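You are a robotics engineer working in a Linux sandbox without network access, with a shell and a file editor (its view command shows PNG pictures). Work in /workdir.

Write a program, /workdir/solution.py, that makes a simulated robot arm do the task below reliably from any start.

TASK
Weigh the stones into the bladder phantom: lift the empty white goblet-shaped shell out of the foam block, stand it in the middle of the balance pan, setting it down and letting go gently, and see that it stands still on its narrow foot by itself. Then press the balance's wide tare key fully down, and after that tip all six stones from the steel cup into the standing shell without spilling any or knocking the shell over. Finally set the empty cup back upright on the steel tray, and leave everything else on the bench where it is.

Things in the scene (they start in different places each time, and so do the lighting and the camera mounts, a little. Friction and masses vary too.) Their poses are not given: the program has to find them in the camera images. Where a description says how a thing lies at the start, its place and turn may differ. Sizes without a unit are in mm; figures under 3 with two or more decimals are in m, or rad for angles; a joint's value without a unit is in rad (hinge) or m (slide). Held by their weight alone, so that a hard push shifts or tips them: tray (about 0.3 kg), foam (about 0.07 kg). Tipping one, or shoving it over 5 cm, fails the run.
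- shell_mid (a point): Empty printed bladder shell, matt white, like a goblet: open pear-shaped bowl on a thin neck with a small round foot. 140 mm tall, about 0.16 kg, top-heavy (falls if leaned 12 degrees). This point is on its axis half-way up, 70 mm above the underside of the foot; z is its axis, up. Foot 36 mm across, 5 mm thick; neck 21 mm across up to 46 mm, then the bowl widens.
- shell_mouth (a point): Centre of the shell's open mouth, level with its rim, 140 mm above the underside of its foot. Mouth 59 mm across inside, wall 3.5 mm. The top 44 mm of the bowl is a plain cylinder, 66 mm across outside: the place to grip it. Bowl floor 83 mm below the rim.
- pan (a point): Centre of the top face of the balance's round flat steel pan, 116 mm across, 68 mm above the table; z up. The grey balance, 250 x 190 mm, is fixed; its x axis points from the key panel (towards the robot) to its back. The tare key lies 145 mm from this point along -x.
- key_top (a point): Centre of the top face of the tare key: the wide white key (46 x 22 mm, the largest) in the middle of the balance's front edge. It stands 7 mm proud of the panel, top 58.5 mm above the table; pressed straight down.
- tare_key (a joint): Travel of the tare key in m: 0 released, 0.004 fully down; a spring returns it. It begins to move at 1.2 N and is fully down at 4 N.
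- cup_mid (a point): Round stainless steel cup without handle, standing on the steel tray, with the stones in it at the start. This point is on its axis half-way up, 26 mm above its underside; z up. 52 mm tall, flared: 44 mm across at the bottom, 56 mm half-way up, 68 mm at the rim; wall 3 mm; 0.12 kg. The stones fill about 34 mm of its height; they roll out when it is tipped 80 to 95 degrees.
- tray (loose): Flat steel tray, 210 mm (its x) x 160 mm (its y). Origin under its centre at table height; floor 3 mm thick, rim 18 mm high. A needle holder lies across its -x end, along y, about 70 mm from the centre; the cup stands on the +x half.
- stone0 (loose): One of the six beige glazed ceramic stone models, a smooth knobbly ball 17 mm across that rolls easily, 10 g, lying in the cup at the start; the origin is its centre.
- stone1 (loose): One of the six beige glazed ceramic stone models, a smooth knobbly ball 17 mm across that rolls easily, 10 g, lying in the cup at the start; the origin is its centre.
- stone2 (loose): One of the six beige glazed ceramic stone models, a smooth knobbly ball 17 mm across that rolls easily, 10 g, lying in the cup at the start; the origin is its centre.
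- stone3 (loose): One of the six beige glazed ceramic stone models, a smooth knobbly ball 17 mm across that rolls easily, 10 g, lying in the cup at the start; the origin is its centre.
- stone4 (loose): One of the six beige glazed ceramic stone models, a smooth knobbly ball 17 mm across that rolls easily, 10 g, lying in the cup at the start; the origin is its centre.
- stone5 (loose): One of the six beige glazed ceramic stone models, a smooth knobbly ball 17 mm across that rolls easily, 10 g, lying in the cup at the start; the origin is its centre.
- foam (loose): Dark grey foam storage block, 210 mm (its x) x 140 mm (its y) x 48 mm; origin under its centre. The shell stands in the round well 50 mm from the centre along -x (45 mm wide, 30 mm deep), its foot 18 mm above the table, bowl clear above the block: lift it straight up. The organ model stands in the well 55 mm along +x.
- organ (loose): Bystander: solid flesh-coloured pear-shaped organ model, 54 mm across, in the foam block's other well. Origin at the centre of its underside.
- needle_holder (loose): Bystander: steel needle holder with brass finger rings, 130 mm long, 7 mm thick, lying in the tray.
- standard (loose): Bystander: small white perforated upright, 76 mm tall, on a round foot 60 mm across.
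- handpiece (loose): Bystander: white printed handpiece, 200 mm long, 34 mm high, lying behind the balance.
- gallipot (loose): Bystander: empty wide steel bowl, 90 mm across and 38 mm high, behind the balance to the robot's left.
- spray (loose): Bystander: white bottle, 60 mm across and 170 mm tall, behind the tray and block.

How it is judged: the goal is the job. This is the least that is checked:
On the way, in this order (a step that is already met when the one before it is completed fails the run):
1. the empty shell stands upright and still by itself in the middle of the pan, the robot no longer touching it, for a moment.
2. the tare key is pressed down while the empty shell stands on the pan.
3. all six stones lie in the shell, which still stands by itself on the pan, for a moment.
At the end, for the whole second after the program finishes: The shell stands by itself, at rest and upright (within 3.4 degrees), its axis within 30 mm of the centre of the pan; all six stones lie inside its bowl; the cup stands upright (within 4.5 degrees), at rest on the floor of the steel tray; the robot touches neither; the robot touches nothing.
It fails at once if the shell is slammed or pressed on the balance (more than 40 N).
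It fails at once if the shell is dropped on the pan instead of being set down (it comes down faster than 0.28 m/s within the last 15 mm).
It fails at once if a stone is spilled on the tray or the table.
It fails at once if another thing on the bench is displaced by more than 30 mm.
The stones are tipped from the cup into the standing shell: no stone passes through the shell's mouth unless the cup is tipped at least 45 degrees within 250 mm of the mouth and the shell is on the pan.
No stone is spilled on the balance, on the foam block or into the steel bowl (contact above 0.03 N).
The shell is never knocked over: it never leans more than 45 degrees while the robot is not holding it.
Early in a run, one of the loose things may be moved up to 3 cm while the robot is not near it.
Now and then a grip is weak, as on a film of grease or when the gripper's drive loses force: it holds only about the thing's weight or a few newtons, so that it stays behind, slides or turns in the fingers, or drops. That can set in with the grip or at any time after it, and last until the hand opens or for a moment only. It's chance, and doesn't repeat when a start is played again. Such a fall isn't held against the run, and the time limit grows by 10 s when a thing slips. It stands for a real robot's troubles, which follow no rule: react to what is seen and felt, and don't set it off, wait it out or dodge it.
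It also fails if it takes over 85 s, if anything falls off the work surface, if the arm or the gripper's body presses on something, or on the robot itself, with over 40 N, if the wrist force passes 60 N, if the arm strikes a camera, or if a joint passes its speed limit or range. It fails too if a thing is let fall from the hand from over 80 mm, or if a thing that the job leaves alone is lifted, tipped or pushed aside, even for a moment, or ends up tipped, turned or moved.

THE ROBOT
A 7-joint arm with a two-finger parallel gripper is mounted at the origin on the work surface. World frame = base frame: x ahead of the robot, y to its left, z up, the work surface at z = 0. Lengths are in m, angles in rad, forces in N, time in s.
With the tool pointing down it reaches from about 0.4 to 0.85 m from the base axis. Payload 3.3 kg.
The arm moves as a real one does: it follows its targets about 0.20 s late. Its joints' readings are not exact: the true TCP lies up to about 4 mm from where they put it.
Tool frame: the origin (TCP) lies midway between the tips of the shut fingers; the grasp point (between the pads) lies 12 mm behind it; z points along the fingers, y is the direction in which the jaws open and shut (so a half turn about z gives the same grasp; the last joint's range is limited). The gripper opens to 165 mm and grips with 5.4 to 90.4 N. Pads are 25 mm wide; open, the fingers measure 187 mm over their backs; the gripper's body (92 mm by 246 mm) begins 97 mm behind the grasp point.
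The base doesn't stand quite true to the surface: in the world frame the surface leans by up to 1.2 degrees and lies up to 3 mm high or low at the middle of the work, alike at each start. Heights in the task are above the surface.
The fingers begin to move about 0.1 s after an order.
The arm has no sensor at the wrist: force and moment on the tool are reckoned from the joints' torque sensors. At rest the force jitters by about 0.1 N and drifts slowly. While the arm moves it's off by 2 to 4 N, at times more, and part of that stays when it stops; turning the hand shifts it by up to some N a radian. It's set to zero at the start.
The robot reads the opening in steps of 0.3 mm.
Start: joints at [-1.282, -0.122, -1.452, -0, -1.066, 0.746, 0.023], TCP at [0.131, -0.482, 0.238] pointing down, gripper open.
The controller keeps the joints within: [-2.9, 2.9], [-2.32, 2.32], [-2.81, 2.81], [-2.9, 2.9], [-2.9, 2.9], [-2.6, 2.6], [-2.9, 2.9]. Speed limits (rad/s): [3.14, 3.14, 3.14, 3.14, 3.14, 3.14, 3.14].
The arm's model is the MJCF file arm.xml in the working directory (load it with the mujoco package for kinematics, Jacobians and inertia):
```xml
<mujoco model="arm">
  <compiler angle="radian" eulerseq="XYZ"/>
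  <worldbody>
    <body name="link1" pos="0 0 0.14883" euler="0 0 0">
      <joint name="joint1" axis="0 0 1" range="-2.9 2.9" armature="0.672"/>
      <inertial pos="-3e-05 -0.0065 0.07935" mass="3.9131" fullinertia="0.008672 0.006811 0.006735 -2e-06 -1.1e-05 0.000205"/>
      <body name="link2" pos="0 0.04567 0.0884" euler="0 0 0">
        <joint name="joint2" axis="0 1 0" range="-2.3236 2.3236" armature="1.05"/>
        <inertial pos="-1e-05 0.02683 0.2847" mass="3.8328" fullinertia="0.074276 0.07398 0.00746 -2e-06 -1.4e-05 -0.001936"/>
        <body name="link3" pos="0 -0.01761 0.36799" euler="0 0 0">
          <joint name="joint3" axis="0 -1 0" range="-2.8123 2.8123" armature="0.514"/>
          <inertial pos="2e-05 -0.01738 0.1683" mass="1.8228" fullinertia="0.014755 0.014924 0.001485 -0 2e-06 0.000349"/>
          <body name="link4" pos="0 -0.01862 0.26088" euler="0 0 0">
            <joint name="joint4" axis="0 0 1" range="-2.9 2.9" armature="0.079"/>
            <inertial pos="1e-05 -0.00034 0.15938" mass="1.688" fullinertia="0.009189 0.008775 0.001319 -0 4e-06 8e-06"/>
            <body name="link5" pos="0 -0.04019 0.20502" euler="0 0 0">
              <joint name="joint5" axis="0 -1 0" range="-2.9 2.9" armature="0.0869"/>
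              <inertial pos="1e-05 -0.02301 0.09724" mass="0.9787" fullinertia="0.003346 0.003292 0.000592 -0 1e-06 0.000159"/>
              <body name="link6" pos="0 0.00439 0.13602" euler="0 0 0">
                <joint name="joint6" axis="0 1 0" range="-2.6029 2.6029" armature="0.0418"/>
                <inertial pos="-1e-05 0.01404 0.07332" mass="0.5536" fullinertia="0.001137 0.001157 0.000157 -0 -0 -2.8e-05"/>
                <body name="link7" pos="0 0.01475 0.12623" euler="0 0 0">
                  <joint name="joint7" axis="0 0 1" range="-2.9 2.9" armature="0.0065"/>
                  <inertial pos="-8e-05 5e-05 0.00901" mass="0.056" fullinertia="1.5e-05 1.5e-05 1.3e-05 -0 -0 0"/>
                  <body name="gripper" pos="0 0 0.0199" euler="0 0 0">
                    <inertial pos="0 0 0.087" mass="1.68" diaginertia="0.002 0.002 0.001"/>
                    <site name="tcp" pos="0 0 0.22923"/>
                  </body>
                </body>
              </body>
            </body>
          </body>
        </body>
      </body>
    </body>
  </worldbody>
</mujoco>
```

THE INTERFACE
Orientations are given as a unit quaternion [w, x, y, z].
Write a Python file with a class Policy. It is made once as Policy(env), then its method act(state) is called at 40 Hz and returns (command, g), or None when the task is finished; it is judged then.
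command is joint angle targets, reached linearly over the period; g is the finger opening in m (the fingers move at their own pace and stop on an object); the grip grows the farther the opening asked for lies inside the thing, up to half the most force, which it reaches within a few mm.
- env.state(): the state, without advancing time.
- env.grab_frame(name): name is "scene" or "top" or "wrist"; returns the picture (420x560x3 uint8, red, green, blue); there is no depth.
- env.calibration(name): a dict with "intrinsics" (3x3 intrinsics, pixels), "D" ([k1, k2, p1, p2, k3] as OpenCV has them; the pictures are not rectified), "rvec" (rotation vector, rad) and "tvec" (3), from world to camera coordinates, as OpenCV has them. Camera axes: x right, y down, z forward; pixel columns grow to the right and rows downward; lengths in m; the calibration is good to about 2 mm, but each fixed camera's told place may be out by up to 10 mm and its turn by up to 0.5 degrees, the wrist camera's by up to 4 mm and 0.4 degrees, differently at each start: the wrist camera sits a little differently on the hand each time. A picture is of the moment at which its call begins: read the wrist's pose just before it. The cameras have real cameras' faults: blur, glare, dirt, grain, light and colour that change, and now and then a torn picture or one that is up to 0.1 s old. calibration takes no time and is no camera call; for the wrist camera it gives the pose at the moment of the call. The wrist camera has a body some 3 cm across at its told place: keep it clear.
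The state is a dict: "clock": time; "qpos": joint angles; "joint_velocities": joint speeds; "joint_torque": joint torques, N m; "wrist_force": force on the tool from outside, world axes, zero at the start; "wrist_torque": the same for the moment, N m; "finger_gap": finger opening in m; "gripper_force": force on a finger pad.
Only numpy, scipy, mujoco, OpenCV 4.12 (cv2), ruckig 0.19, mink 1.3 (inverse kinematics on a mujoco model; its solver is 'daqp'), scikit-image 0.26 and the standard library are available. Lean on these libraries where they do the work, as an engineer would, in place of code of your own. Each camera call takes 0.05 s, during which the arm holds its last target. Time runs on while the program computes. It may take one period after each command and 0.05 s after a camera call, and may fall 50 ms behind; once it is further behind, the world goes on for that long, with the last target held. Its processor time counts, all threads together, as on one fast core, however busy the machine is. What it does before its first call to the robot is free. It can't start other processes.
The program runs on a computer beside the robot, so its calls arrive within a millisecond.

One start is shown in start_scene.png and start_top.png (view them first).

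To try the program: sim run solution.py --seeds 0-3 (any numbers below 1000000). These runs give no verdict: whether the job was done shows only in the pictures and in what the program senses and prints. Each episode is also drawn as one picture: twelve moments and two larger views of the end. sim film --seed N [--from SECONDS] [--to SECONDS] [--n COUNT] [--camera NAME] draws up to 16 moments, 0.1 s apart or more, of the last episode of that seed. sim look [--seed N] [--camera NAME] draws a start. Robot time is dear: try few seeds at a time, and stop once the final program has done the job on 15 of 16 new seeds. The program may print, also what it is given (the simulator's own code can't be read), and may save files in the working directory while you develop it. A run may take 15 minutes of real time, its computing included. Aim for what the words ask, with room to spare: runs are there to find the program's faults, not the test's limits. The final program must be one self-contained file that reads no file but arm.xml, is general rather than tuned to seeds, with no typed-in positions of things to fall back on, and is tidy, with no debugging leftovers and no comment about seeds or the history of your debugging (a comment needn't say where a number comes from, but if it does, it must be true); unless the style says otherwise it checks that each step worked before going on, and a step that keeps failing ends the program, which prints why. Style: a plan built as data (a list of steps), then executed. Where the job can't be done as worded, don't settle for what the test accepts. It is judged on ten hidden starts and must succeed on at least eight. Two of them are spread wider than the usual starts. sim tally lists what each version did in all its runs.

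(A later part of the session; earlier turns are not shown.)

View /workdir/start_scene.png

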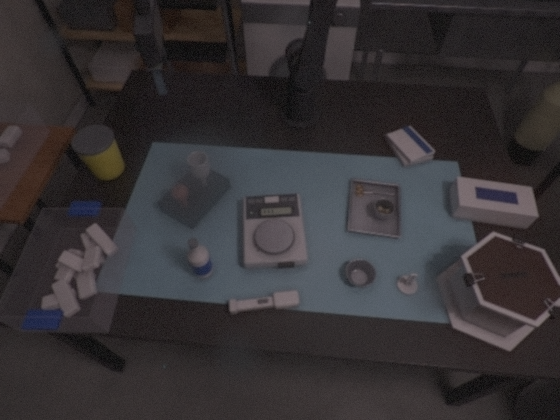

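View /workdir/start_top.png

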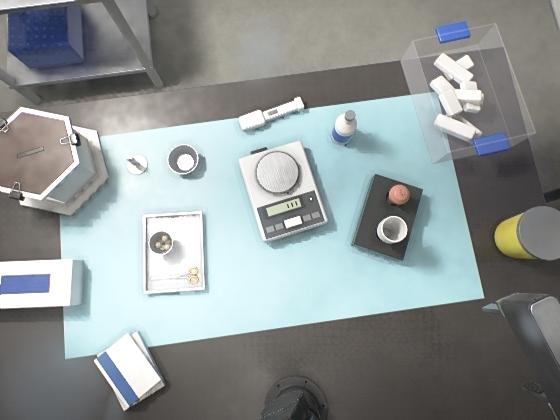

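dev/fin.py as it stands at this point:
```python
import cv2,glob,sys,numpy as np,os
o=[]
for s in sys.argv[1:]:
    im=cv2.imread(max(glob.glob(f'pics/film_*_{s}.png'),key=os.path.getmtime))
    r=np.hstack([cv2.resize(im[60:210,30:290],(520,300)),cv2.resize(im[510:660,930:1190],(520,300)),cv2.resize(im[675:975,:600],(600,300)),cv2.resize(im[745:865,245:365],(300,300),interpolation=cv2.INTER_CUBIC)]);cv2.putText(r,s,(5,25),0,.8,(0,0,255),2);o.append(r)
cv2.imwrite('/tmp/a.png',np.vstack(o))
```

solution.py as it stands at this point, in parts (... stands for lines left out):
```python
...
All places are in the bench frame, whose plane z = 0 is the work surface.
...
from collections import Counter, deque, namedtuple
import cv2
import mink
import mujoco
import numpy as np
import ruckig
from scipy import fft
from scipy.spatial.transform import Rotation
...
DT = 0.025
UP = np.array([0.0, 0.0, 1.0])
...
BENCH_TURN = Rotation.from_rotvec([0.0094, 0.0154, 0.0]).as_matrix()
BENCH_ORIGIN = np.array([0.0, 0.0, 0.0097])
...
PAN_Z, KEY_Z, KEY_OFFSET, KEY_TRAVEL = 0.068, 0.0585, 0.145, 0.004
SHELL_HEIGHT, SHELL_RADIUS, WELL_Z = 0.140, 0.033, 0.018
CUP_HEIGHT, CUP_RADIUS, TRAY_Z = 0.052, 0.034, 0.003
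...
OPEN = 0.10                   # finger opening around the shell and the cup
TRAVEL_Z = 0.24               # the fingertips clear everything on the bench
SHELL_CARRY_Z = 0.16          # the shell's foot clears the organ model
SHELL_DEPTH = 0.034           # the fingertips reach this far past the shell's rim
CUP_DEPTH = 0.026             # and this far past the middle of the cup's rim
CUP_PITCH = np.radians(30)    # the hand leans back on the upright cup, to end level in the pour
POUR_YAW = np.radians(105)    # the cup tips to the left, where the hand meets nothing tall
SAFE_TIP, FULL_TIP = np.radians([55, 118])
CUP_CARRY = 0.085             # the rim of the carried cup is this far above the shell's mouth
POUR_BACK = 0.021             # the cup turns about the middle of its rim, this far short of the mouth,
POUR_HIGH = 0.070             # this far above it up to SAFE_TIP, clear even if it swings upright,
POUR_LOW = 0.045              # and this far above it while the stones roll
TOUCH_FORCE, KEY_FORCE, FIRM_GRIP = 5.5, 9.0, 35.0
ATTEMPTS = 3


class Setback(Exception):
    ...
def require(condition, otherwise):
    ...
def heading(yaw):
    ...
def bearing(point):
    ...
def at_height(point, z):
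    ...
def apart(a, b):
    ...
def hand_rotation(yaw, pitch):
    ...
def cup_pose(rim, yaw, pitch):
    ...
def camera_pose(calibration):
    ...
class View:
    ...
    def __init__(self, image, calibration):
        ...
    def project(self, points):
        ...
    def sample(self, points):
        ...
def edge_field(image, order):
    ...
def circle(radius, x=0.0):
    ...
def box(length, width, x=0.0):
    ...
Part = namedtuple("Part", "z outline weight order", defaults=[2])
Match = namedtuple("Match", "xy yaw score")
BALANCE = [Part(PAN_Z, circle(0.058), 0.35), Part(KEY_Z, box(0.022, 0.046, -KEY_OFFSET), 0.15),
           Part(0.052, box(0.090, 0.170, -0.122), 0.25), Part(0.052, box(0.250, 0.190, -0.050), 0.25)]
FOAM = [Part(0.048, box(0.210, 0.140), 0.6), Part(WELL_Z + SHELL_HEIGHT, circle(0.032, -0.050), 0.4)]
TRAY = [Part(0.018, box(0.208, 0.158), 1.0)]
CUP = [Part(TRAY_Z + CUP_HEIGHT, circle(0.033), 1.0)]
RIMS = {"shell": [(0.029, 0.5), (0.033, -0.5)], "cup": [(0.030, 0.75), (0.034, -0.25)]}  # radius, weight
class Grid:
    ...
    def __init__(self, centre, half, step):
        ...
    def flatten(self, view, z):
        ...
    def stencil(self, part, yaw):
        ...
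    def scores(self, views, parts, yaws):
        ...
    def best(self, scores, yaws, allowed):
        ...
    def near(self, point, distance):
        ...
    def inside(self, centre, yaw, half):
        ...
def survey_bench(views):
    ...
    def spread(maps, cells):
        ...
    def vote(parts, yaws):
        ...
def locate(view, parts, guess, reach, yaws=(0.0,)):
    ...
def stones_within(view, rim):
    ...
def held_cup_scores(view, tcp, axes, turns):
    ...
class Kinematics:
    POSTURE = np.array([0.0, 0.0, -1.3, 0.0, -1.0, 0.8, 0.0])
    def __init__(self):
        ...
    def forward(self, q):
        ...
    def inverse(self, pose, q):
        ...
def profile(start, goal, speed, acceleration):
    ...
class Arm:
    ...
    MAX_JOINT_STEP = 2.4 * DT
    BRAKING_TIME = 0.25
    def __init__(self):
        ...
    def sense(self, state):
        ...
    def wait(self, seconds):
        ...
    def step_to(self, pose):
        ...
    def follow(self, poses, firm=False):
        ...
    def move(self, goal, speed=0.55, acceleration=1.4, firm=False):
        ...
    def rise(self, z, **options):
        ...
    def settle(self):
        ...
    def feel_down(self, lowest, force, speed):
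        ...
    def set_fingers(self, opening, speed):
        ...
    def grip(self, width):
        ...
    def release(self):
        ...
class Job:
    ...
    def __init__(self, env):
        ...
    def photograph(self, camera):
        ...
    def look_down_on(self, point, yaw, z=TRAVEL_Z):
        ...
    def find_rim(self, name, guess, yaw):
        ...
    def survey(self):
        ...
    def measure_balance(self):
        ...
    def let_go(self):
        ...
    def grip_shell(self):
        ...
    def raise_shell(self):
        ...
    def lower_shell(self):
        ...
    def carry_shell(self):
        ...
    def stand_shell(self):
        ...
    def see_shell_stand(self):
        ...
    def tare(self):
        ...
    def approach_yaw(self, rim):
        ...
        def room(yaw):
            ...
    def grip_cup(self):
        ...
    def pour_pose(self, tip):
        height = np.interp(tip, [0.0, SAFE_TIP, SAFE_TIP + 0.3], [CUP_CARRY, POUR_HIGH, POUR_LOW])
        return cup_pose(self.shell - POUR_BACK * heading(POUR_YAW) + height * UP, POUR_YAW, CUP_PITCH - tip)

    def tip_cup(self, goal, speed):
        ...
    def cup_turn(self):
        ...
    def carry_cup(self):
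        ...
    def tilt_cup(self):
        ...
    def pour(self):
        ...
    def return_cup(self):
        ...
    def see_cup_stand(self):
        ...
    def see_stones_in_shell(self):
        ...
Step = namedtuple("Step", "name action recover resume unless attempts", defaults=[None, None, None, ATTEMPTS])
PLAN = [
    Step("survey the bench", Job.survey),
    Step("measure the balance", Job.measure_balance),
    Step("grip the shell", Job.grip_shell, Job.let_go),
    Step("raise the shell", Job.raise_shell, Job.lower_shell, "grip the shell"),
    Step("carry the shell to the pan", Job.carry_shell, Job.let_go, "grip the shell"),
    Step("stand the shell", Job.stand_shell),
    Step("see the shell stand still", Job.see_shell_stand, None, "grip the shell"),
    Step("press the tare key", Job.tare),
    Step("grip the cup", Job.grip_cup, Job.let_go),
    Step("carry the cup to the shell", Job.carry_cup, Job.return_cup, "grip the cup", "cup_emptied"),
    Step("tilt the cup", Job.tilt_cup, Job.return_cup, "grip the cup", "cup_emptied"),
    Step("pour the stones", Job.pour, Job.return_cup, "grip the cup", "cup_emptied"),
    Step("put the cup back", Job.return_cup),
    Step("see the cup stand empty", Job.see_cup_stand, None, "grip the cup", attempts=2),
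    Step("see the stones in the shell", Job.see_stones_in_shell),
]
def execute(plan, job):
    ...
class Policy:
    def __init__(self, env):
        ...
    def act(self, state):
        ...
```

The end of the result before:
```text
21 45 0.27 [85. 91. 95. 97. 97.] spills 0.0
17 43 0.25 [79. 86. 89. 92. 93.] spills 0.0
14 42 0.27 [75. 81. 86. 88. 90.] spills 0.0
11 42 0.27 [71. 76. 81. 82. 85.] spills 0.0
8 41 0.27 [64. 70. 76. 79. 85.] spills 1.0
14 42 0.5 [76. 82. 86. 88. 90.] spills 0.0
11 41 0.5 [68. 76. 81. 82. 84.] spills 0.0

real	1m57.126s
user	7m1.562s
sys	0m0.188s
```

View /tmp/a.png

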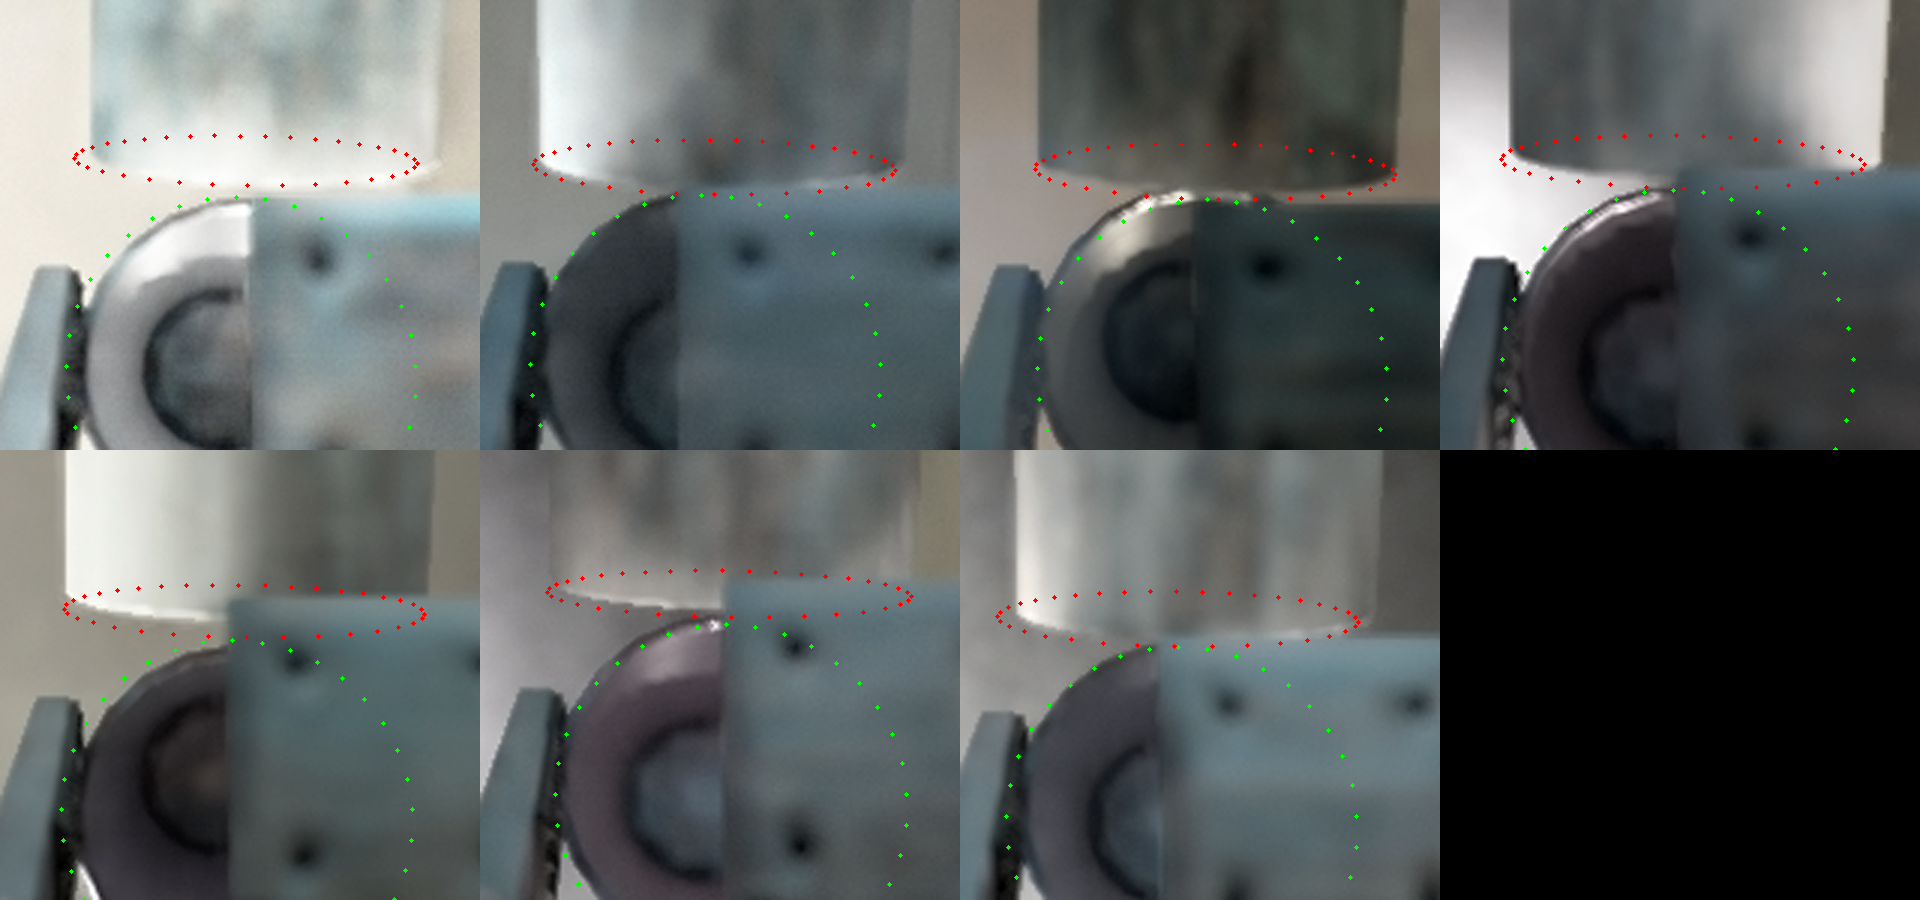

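```bash
cd /workdir; sed -i 's/^POUR_BACK = 0.021 /POUR_BACK = 0.014 /; s/^POUR_LOW = 0.045  .*/POUR_LOW = 0.042              # and this far above it while the stones roll: they drop onto the far wall/; s/SAFE_TIP + 0.3\]/SAFE_TIP + 0.36]/' solution.py; diff dev/v11.py solution.py; sim run solution.py --seeds 3000-3007 | grep -vE "drawn|printed"; python dev/fin.py 3000 3001 3002 3003 3004 3005 3006 3007; sim tally | tail -1
```

View /tmp/a.png

```text
40c40
< POUR_BACK = 0.021             # the cup turns about the middle of its rim, this far short of the mouth,
---
> POUR_BACK = 0.014             # the cup turns about the middle of its rim, this far short of the mouth,
42c42
< POUR_LOW = 0.045              # and this far above it while the stones roll
---
> POUR_LOW = 0.042              # and this far above it while the stones roll: they drop onto the far wall
560c560
<         height = np.interp(tip, [0.0, SAFE_TIP, SAFE_TIP + 0.3], [CUP_CARRY, POUR_HIGH, POUR_LOW])
---
>         height = np.interp(tip, [0.0, SAFE_TIP, SAFE_TIP + 0.36], [CUP_CARRY, POUR_HIGH, POUR_LOW])
seed 3000: ran (54.33 s, 0.81 s of it while the program computed)
  peaks (forces smoothed over 0.04 s; joint_speed as a share of its limit): {'wrist_N': 11.3, 'joint_speed': 0.69}
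    10.6 s: the grip is weak
    Done: the shell stands on the pan with stones in it, and the cup stands empty on the tray.
seed 3001: ran (53.8 s, 0.85 s of it while the program computed)
  peaks (forces smoothed over 0.04 s; joint_speed as a share of its limit): {'wrist_N': 12.23, 'joint_speed': 0.69}
    Done: the shell stands on the pan with stones in it, and the cup stands empty on the tray.
seed 3002: ran (69.84 s, 0.84 s of it while the program computed)
  peaks (forces smoothed over 0.04 s; joint_speed as a share of its limit): {'wrist_N': 11.58, 'joint_speed': 0.7}
    32.1 s, tilt the cup: the grip gave way
    Done: the shell stands on the pan with stones in it, and the cup stands empty on the tray.
seed 3003: ran (53.92 s, 0.89 s of it while the program computed)
  peaks (forces smoothed over 0.04 s; joint_speed as a share of its limit): {'wrist_N': 11.68, 'joint_speed': 0.7}
    Done: the shell stands on the pan with stones in it, and the cup stands empty on the tray.
seed 3004: ran (53.28 s, 0.78 s of it while the program computed)
  peaks (forces smoothed over 0.04 s; joint_speed as a share of its limit): {'wrist_N': 13.66, 'joint_speed': 0.69}
    Done: the shell stands on the pan with stones in it, and the cup stands empty on the tray.
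seed 3005: ran (53.78 s, 0.86 s of it while the program computed)
  peaks (forces smoothed over 0.04 s; joint_speed as a share of its limit): {'wrist_N': 12.94, 'joint_speed': 0.69}
    Done: the shell stands on the pan with stones in it, and the cup stands empty on the tray.
seed 3006: ran (53.12 s, 0.79 s of it while the program computed)
  peaks (forces smoothed over 0.04 s; joint_speed as a share of its limit): {'wrist_N': 13.06, 'joint_speed': 0.7}
    Done: the shell stands on the pan with stones in it, and the cup stands empty on the tray.
seed 3007: ran (53.38 s, 0.85 s of it while the program computed)
  peaks (forces smoothed over 0.04 s; joint_speed as a share of its limit): {'wrist_N': 12.62, 'joint_speed': 0.69}
    Done: the shell stands on the pan with stones in it, and the cup stands empty on the tray.
8 run
version 12, solution.py as it stands: 8 runs, on seeds 3000-3007; peak wrist force 14 N, highest fall 63 mm, largest shift of a thing to be left alone 0 mm
```

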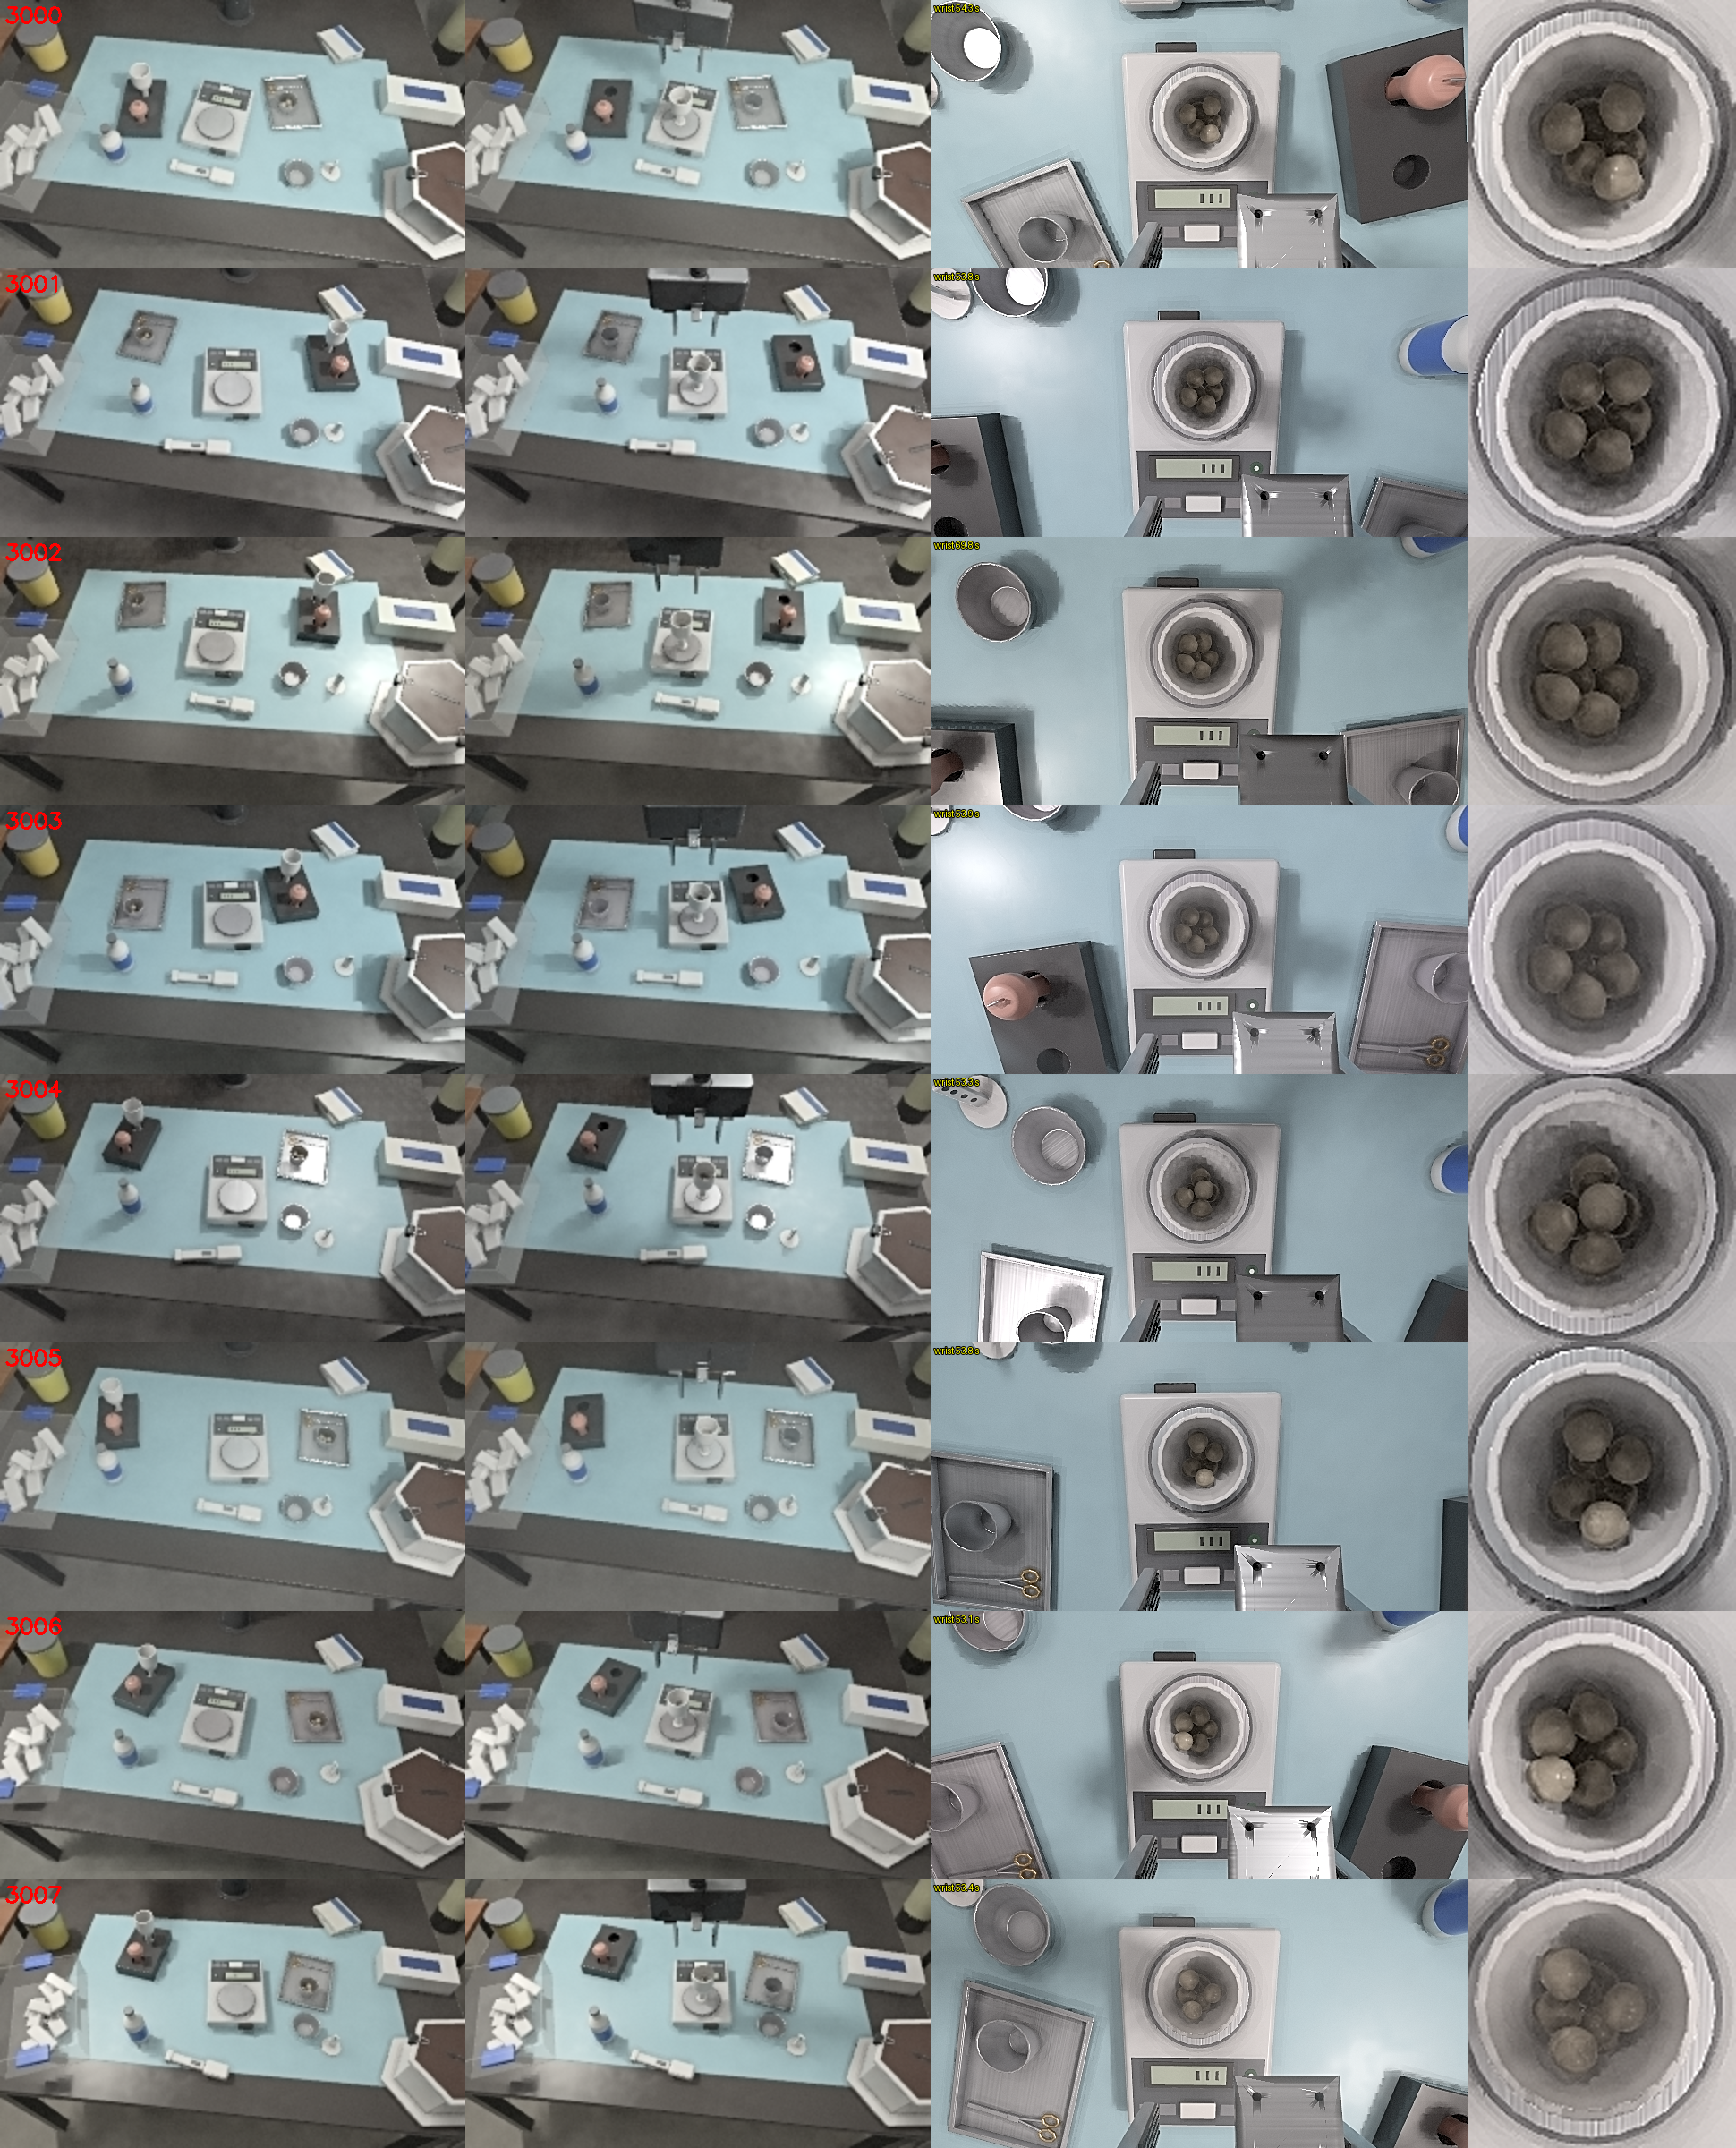

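```bash
cd /workdir; sim run solution.py --seeds 3008-3015 | grep -vE "drawn|printed"; python dev/fin.py 3008 3009 3010 3011 3012 3013 3014 3015; sim tally | tail -1; grep -nE "print|seed|open\(" solution.py
```

View /tmp/a.png

```text
seed 3008: ran (53.83 s, 0.8 s of it while the program computed)
  peaks (forces smoothed over 0.04 s; joint_speed as a share of its limit): {'wrist_N': 12.32, 'joint_speed': 0.69}
    Done: the shell stands on the pan with stones in it, and the cup stands empty on the tray.
seed 3009: ran (53.16 s, 0.96 s of it while the program computed)
  peaks (forces smoothed over 0.04 s; joint_speed as a share of its limit): {'wrist_N': 13.62, 'joint_speed': 0.69}
    Done: the shell stands on the pan with stones in it, and the cup stands empty on the tray.
seed 3010: ran (53.53 s, 0.88 s of it while the program computed)
  peaks (forces smoothed over 0.04 s; joint_speed as a share of its limit): {'wrist_N': 11.65, 'joint_speed': 0.7}
    Done: the shell stands on the pan with stones in it, and the cup stands empty on the tray.
seed 3011: ran (53.19 s, 0.77 s of it while the program computed)
  peaks (forces smoothed over 0.04 s; joint_speed as a share of its limit): {'wrist_N': 12.35, 'joint_speed': 0.69}
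    Done: the shell stands on the pan with stones in it, and the cup stands empty on the tray.
seed 3012: ran (53.78 s, 0.8 s of it while the program computed)
  peaks (forces smoothed over 0.04 s; joint_speed as a share of its limit): {'wrist_N': 11.55, 'joint_speed': 0.69}
    Done: the shell stands on the pan with stones in it, and the cup stands empty on the tray.
seed 3013: ran (52.61 s, 0.83 s of it while the program computed)
  peaks (forces smoothed over 0.04 s; joint_speed as a share of its limit): {'wrist_N': 11.57, 'joint_speed': 0.71}
    Done: the shell stands on the pan with stones in it, and the cup stands empty on the tray.
seed 3014: ran (53.81 s, 0.83 s of it while the program computed)
  peaks (forces smoothed over 0.04 s; joint_speed as a share of its limit): {'wrist_N': 11.14, 'joint_speed': 0.71}
    Done: the shell stands on the pan with stones in it, and the cup stands empty on the tray.
seed 3015: ran (53.83 s, 0.96 s of it while the program computed)
  peaks (forces smoothed over 0.04 s; joint_speed as a share of its limit): {'wrist_N': 12.97, 'joint_speed': 0.7}
    Done: the shell stands on the pan with stones in it, and the cup stands empty on the tray.
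8 run
version 12, solution.py as it stands: 16 runs, on seeds 3000-3015; peak wrist force 14 N, highest fall 69 mm, largest shift of a thing to be left alone 0 mm
393:            print(f"{self.state['clock']:.1f} s: the grip is weak")
657:            print(f"{job.arm.state['clock']:.1f} s, {step.name}: {setback}")
661:                print(f"Stopped: '{step.name}' has failed {step.attempts} times, last because {setback}.")
664:    print("Done: the shell stands on the pan with stones in it, and the cup stands empty on the tray.")
```

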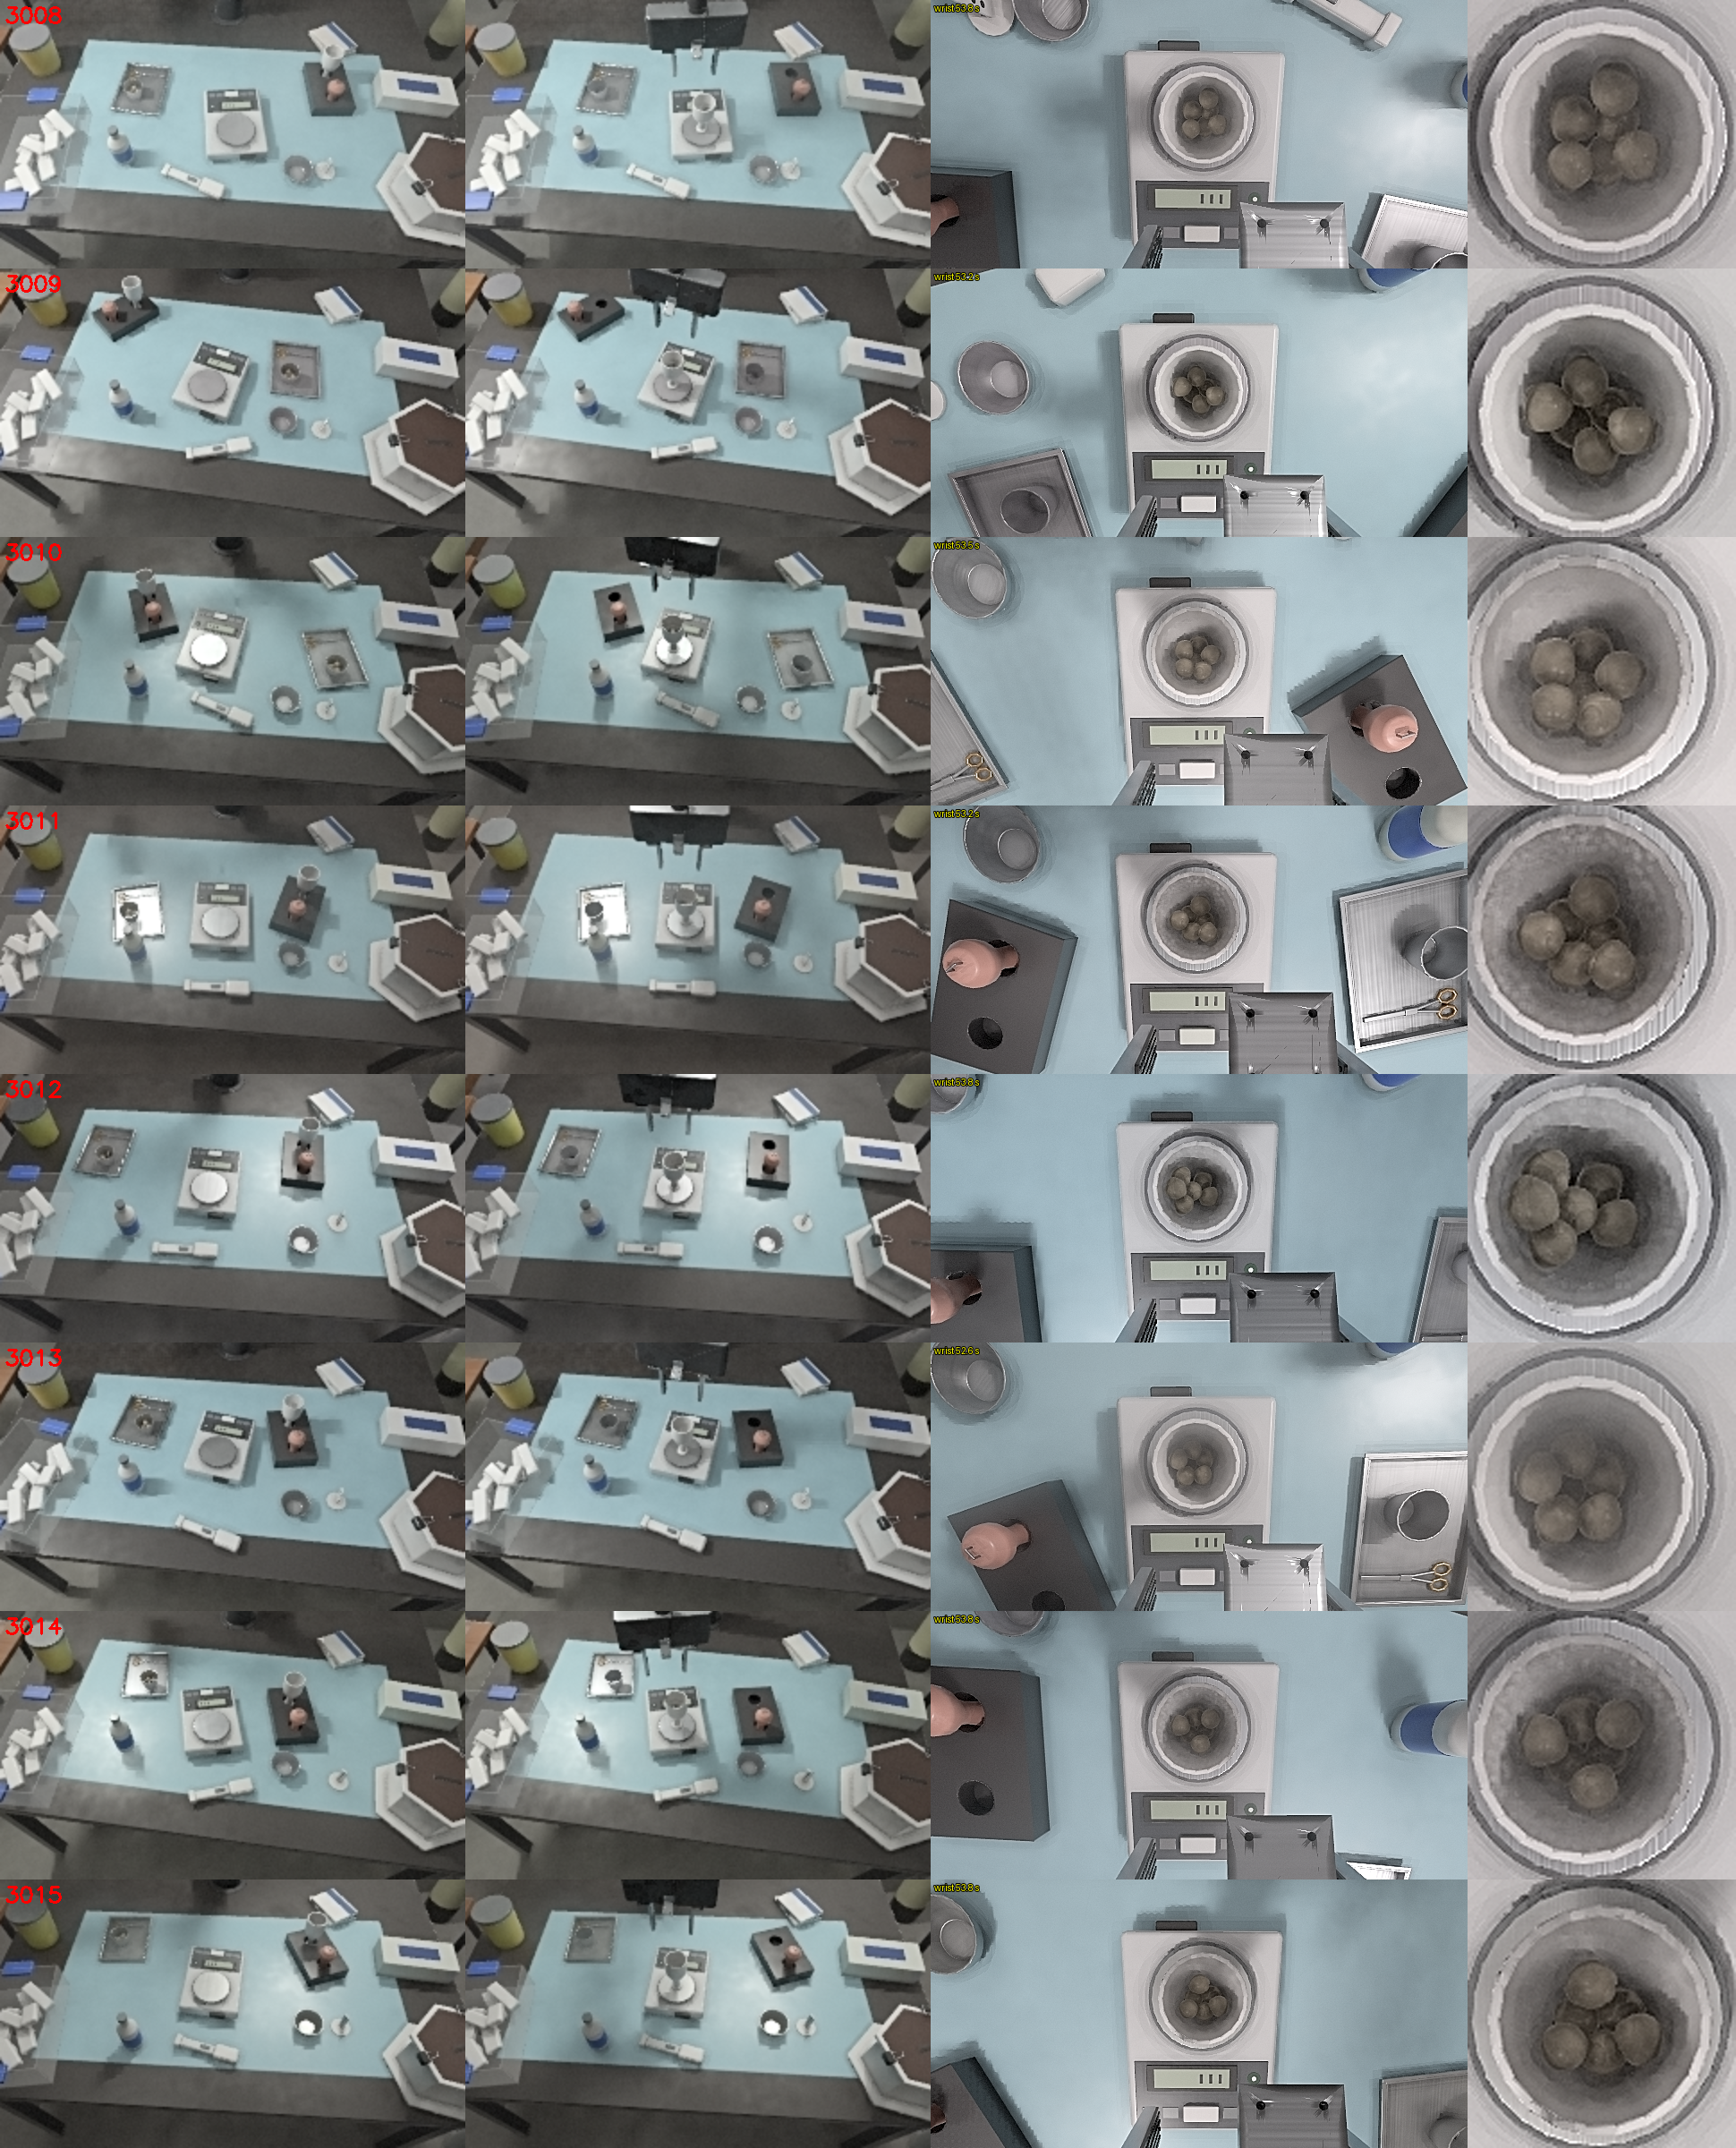

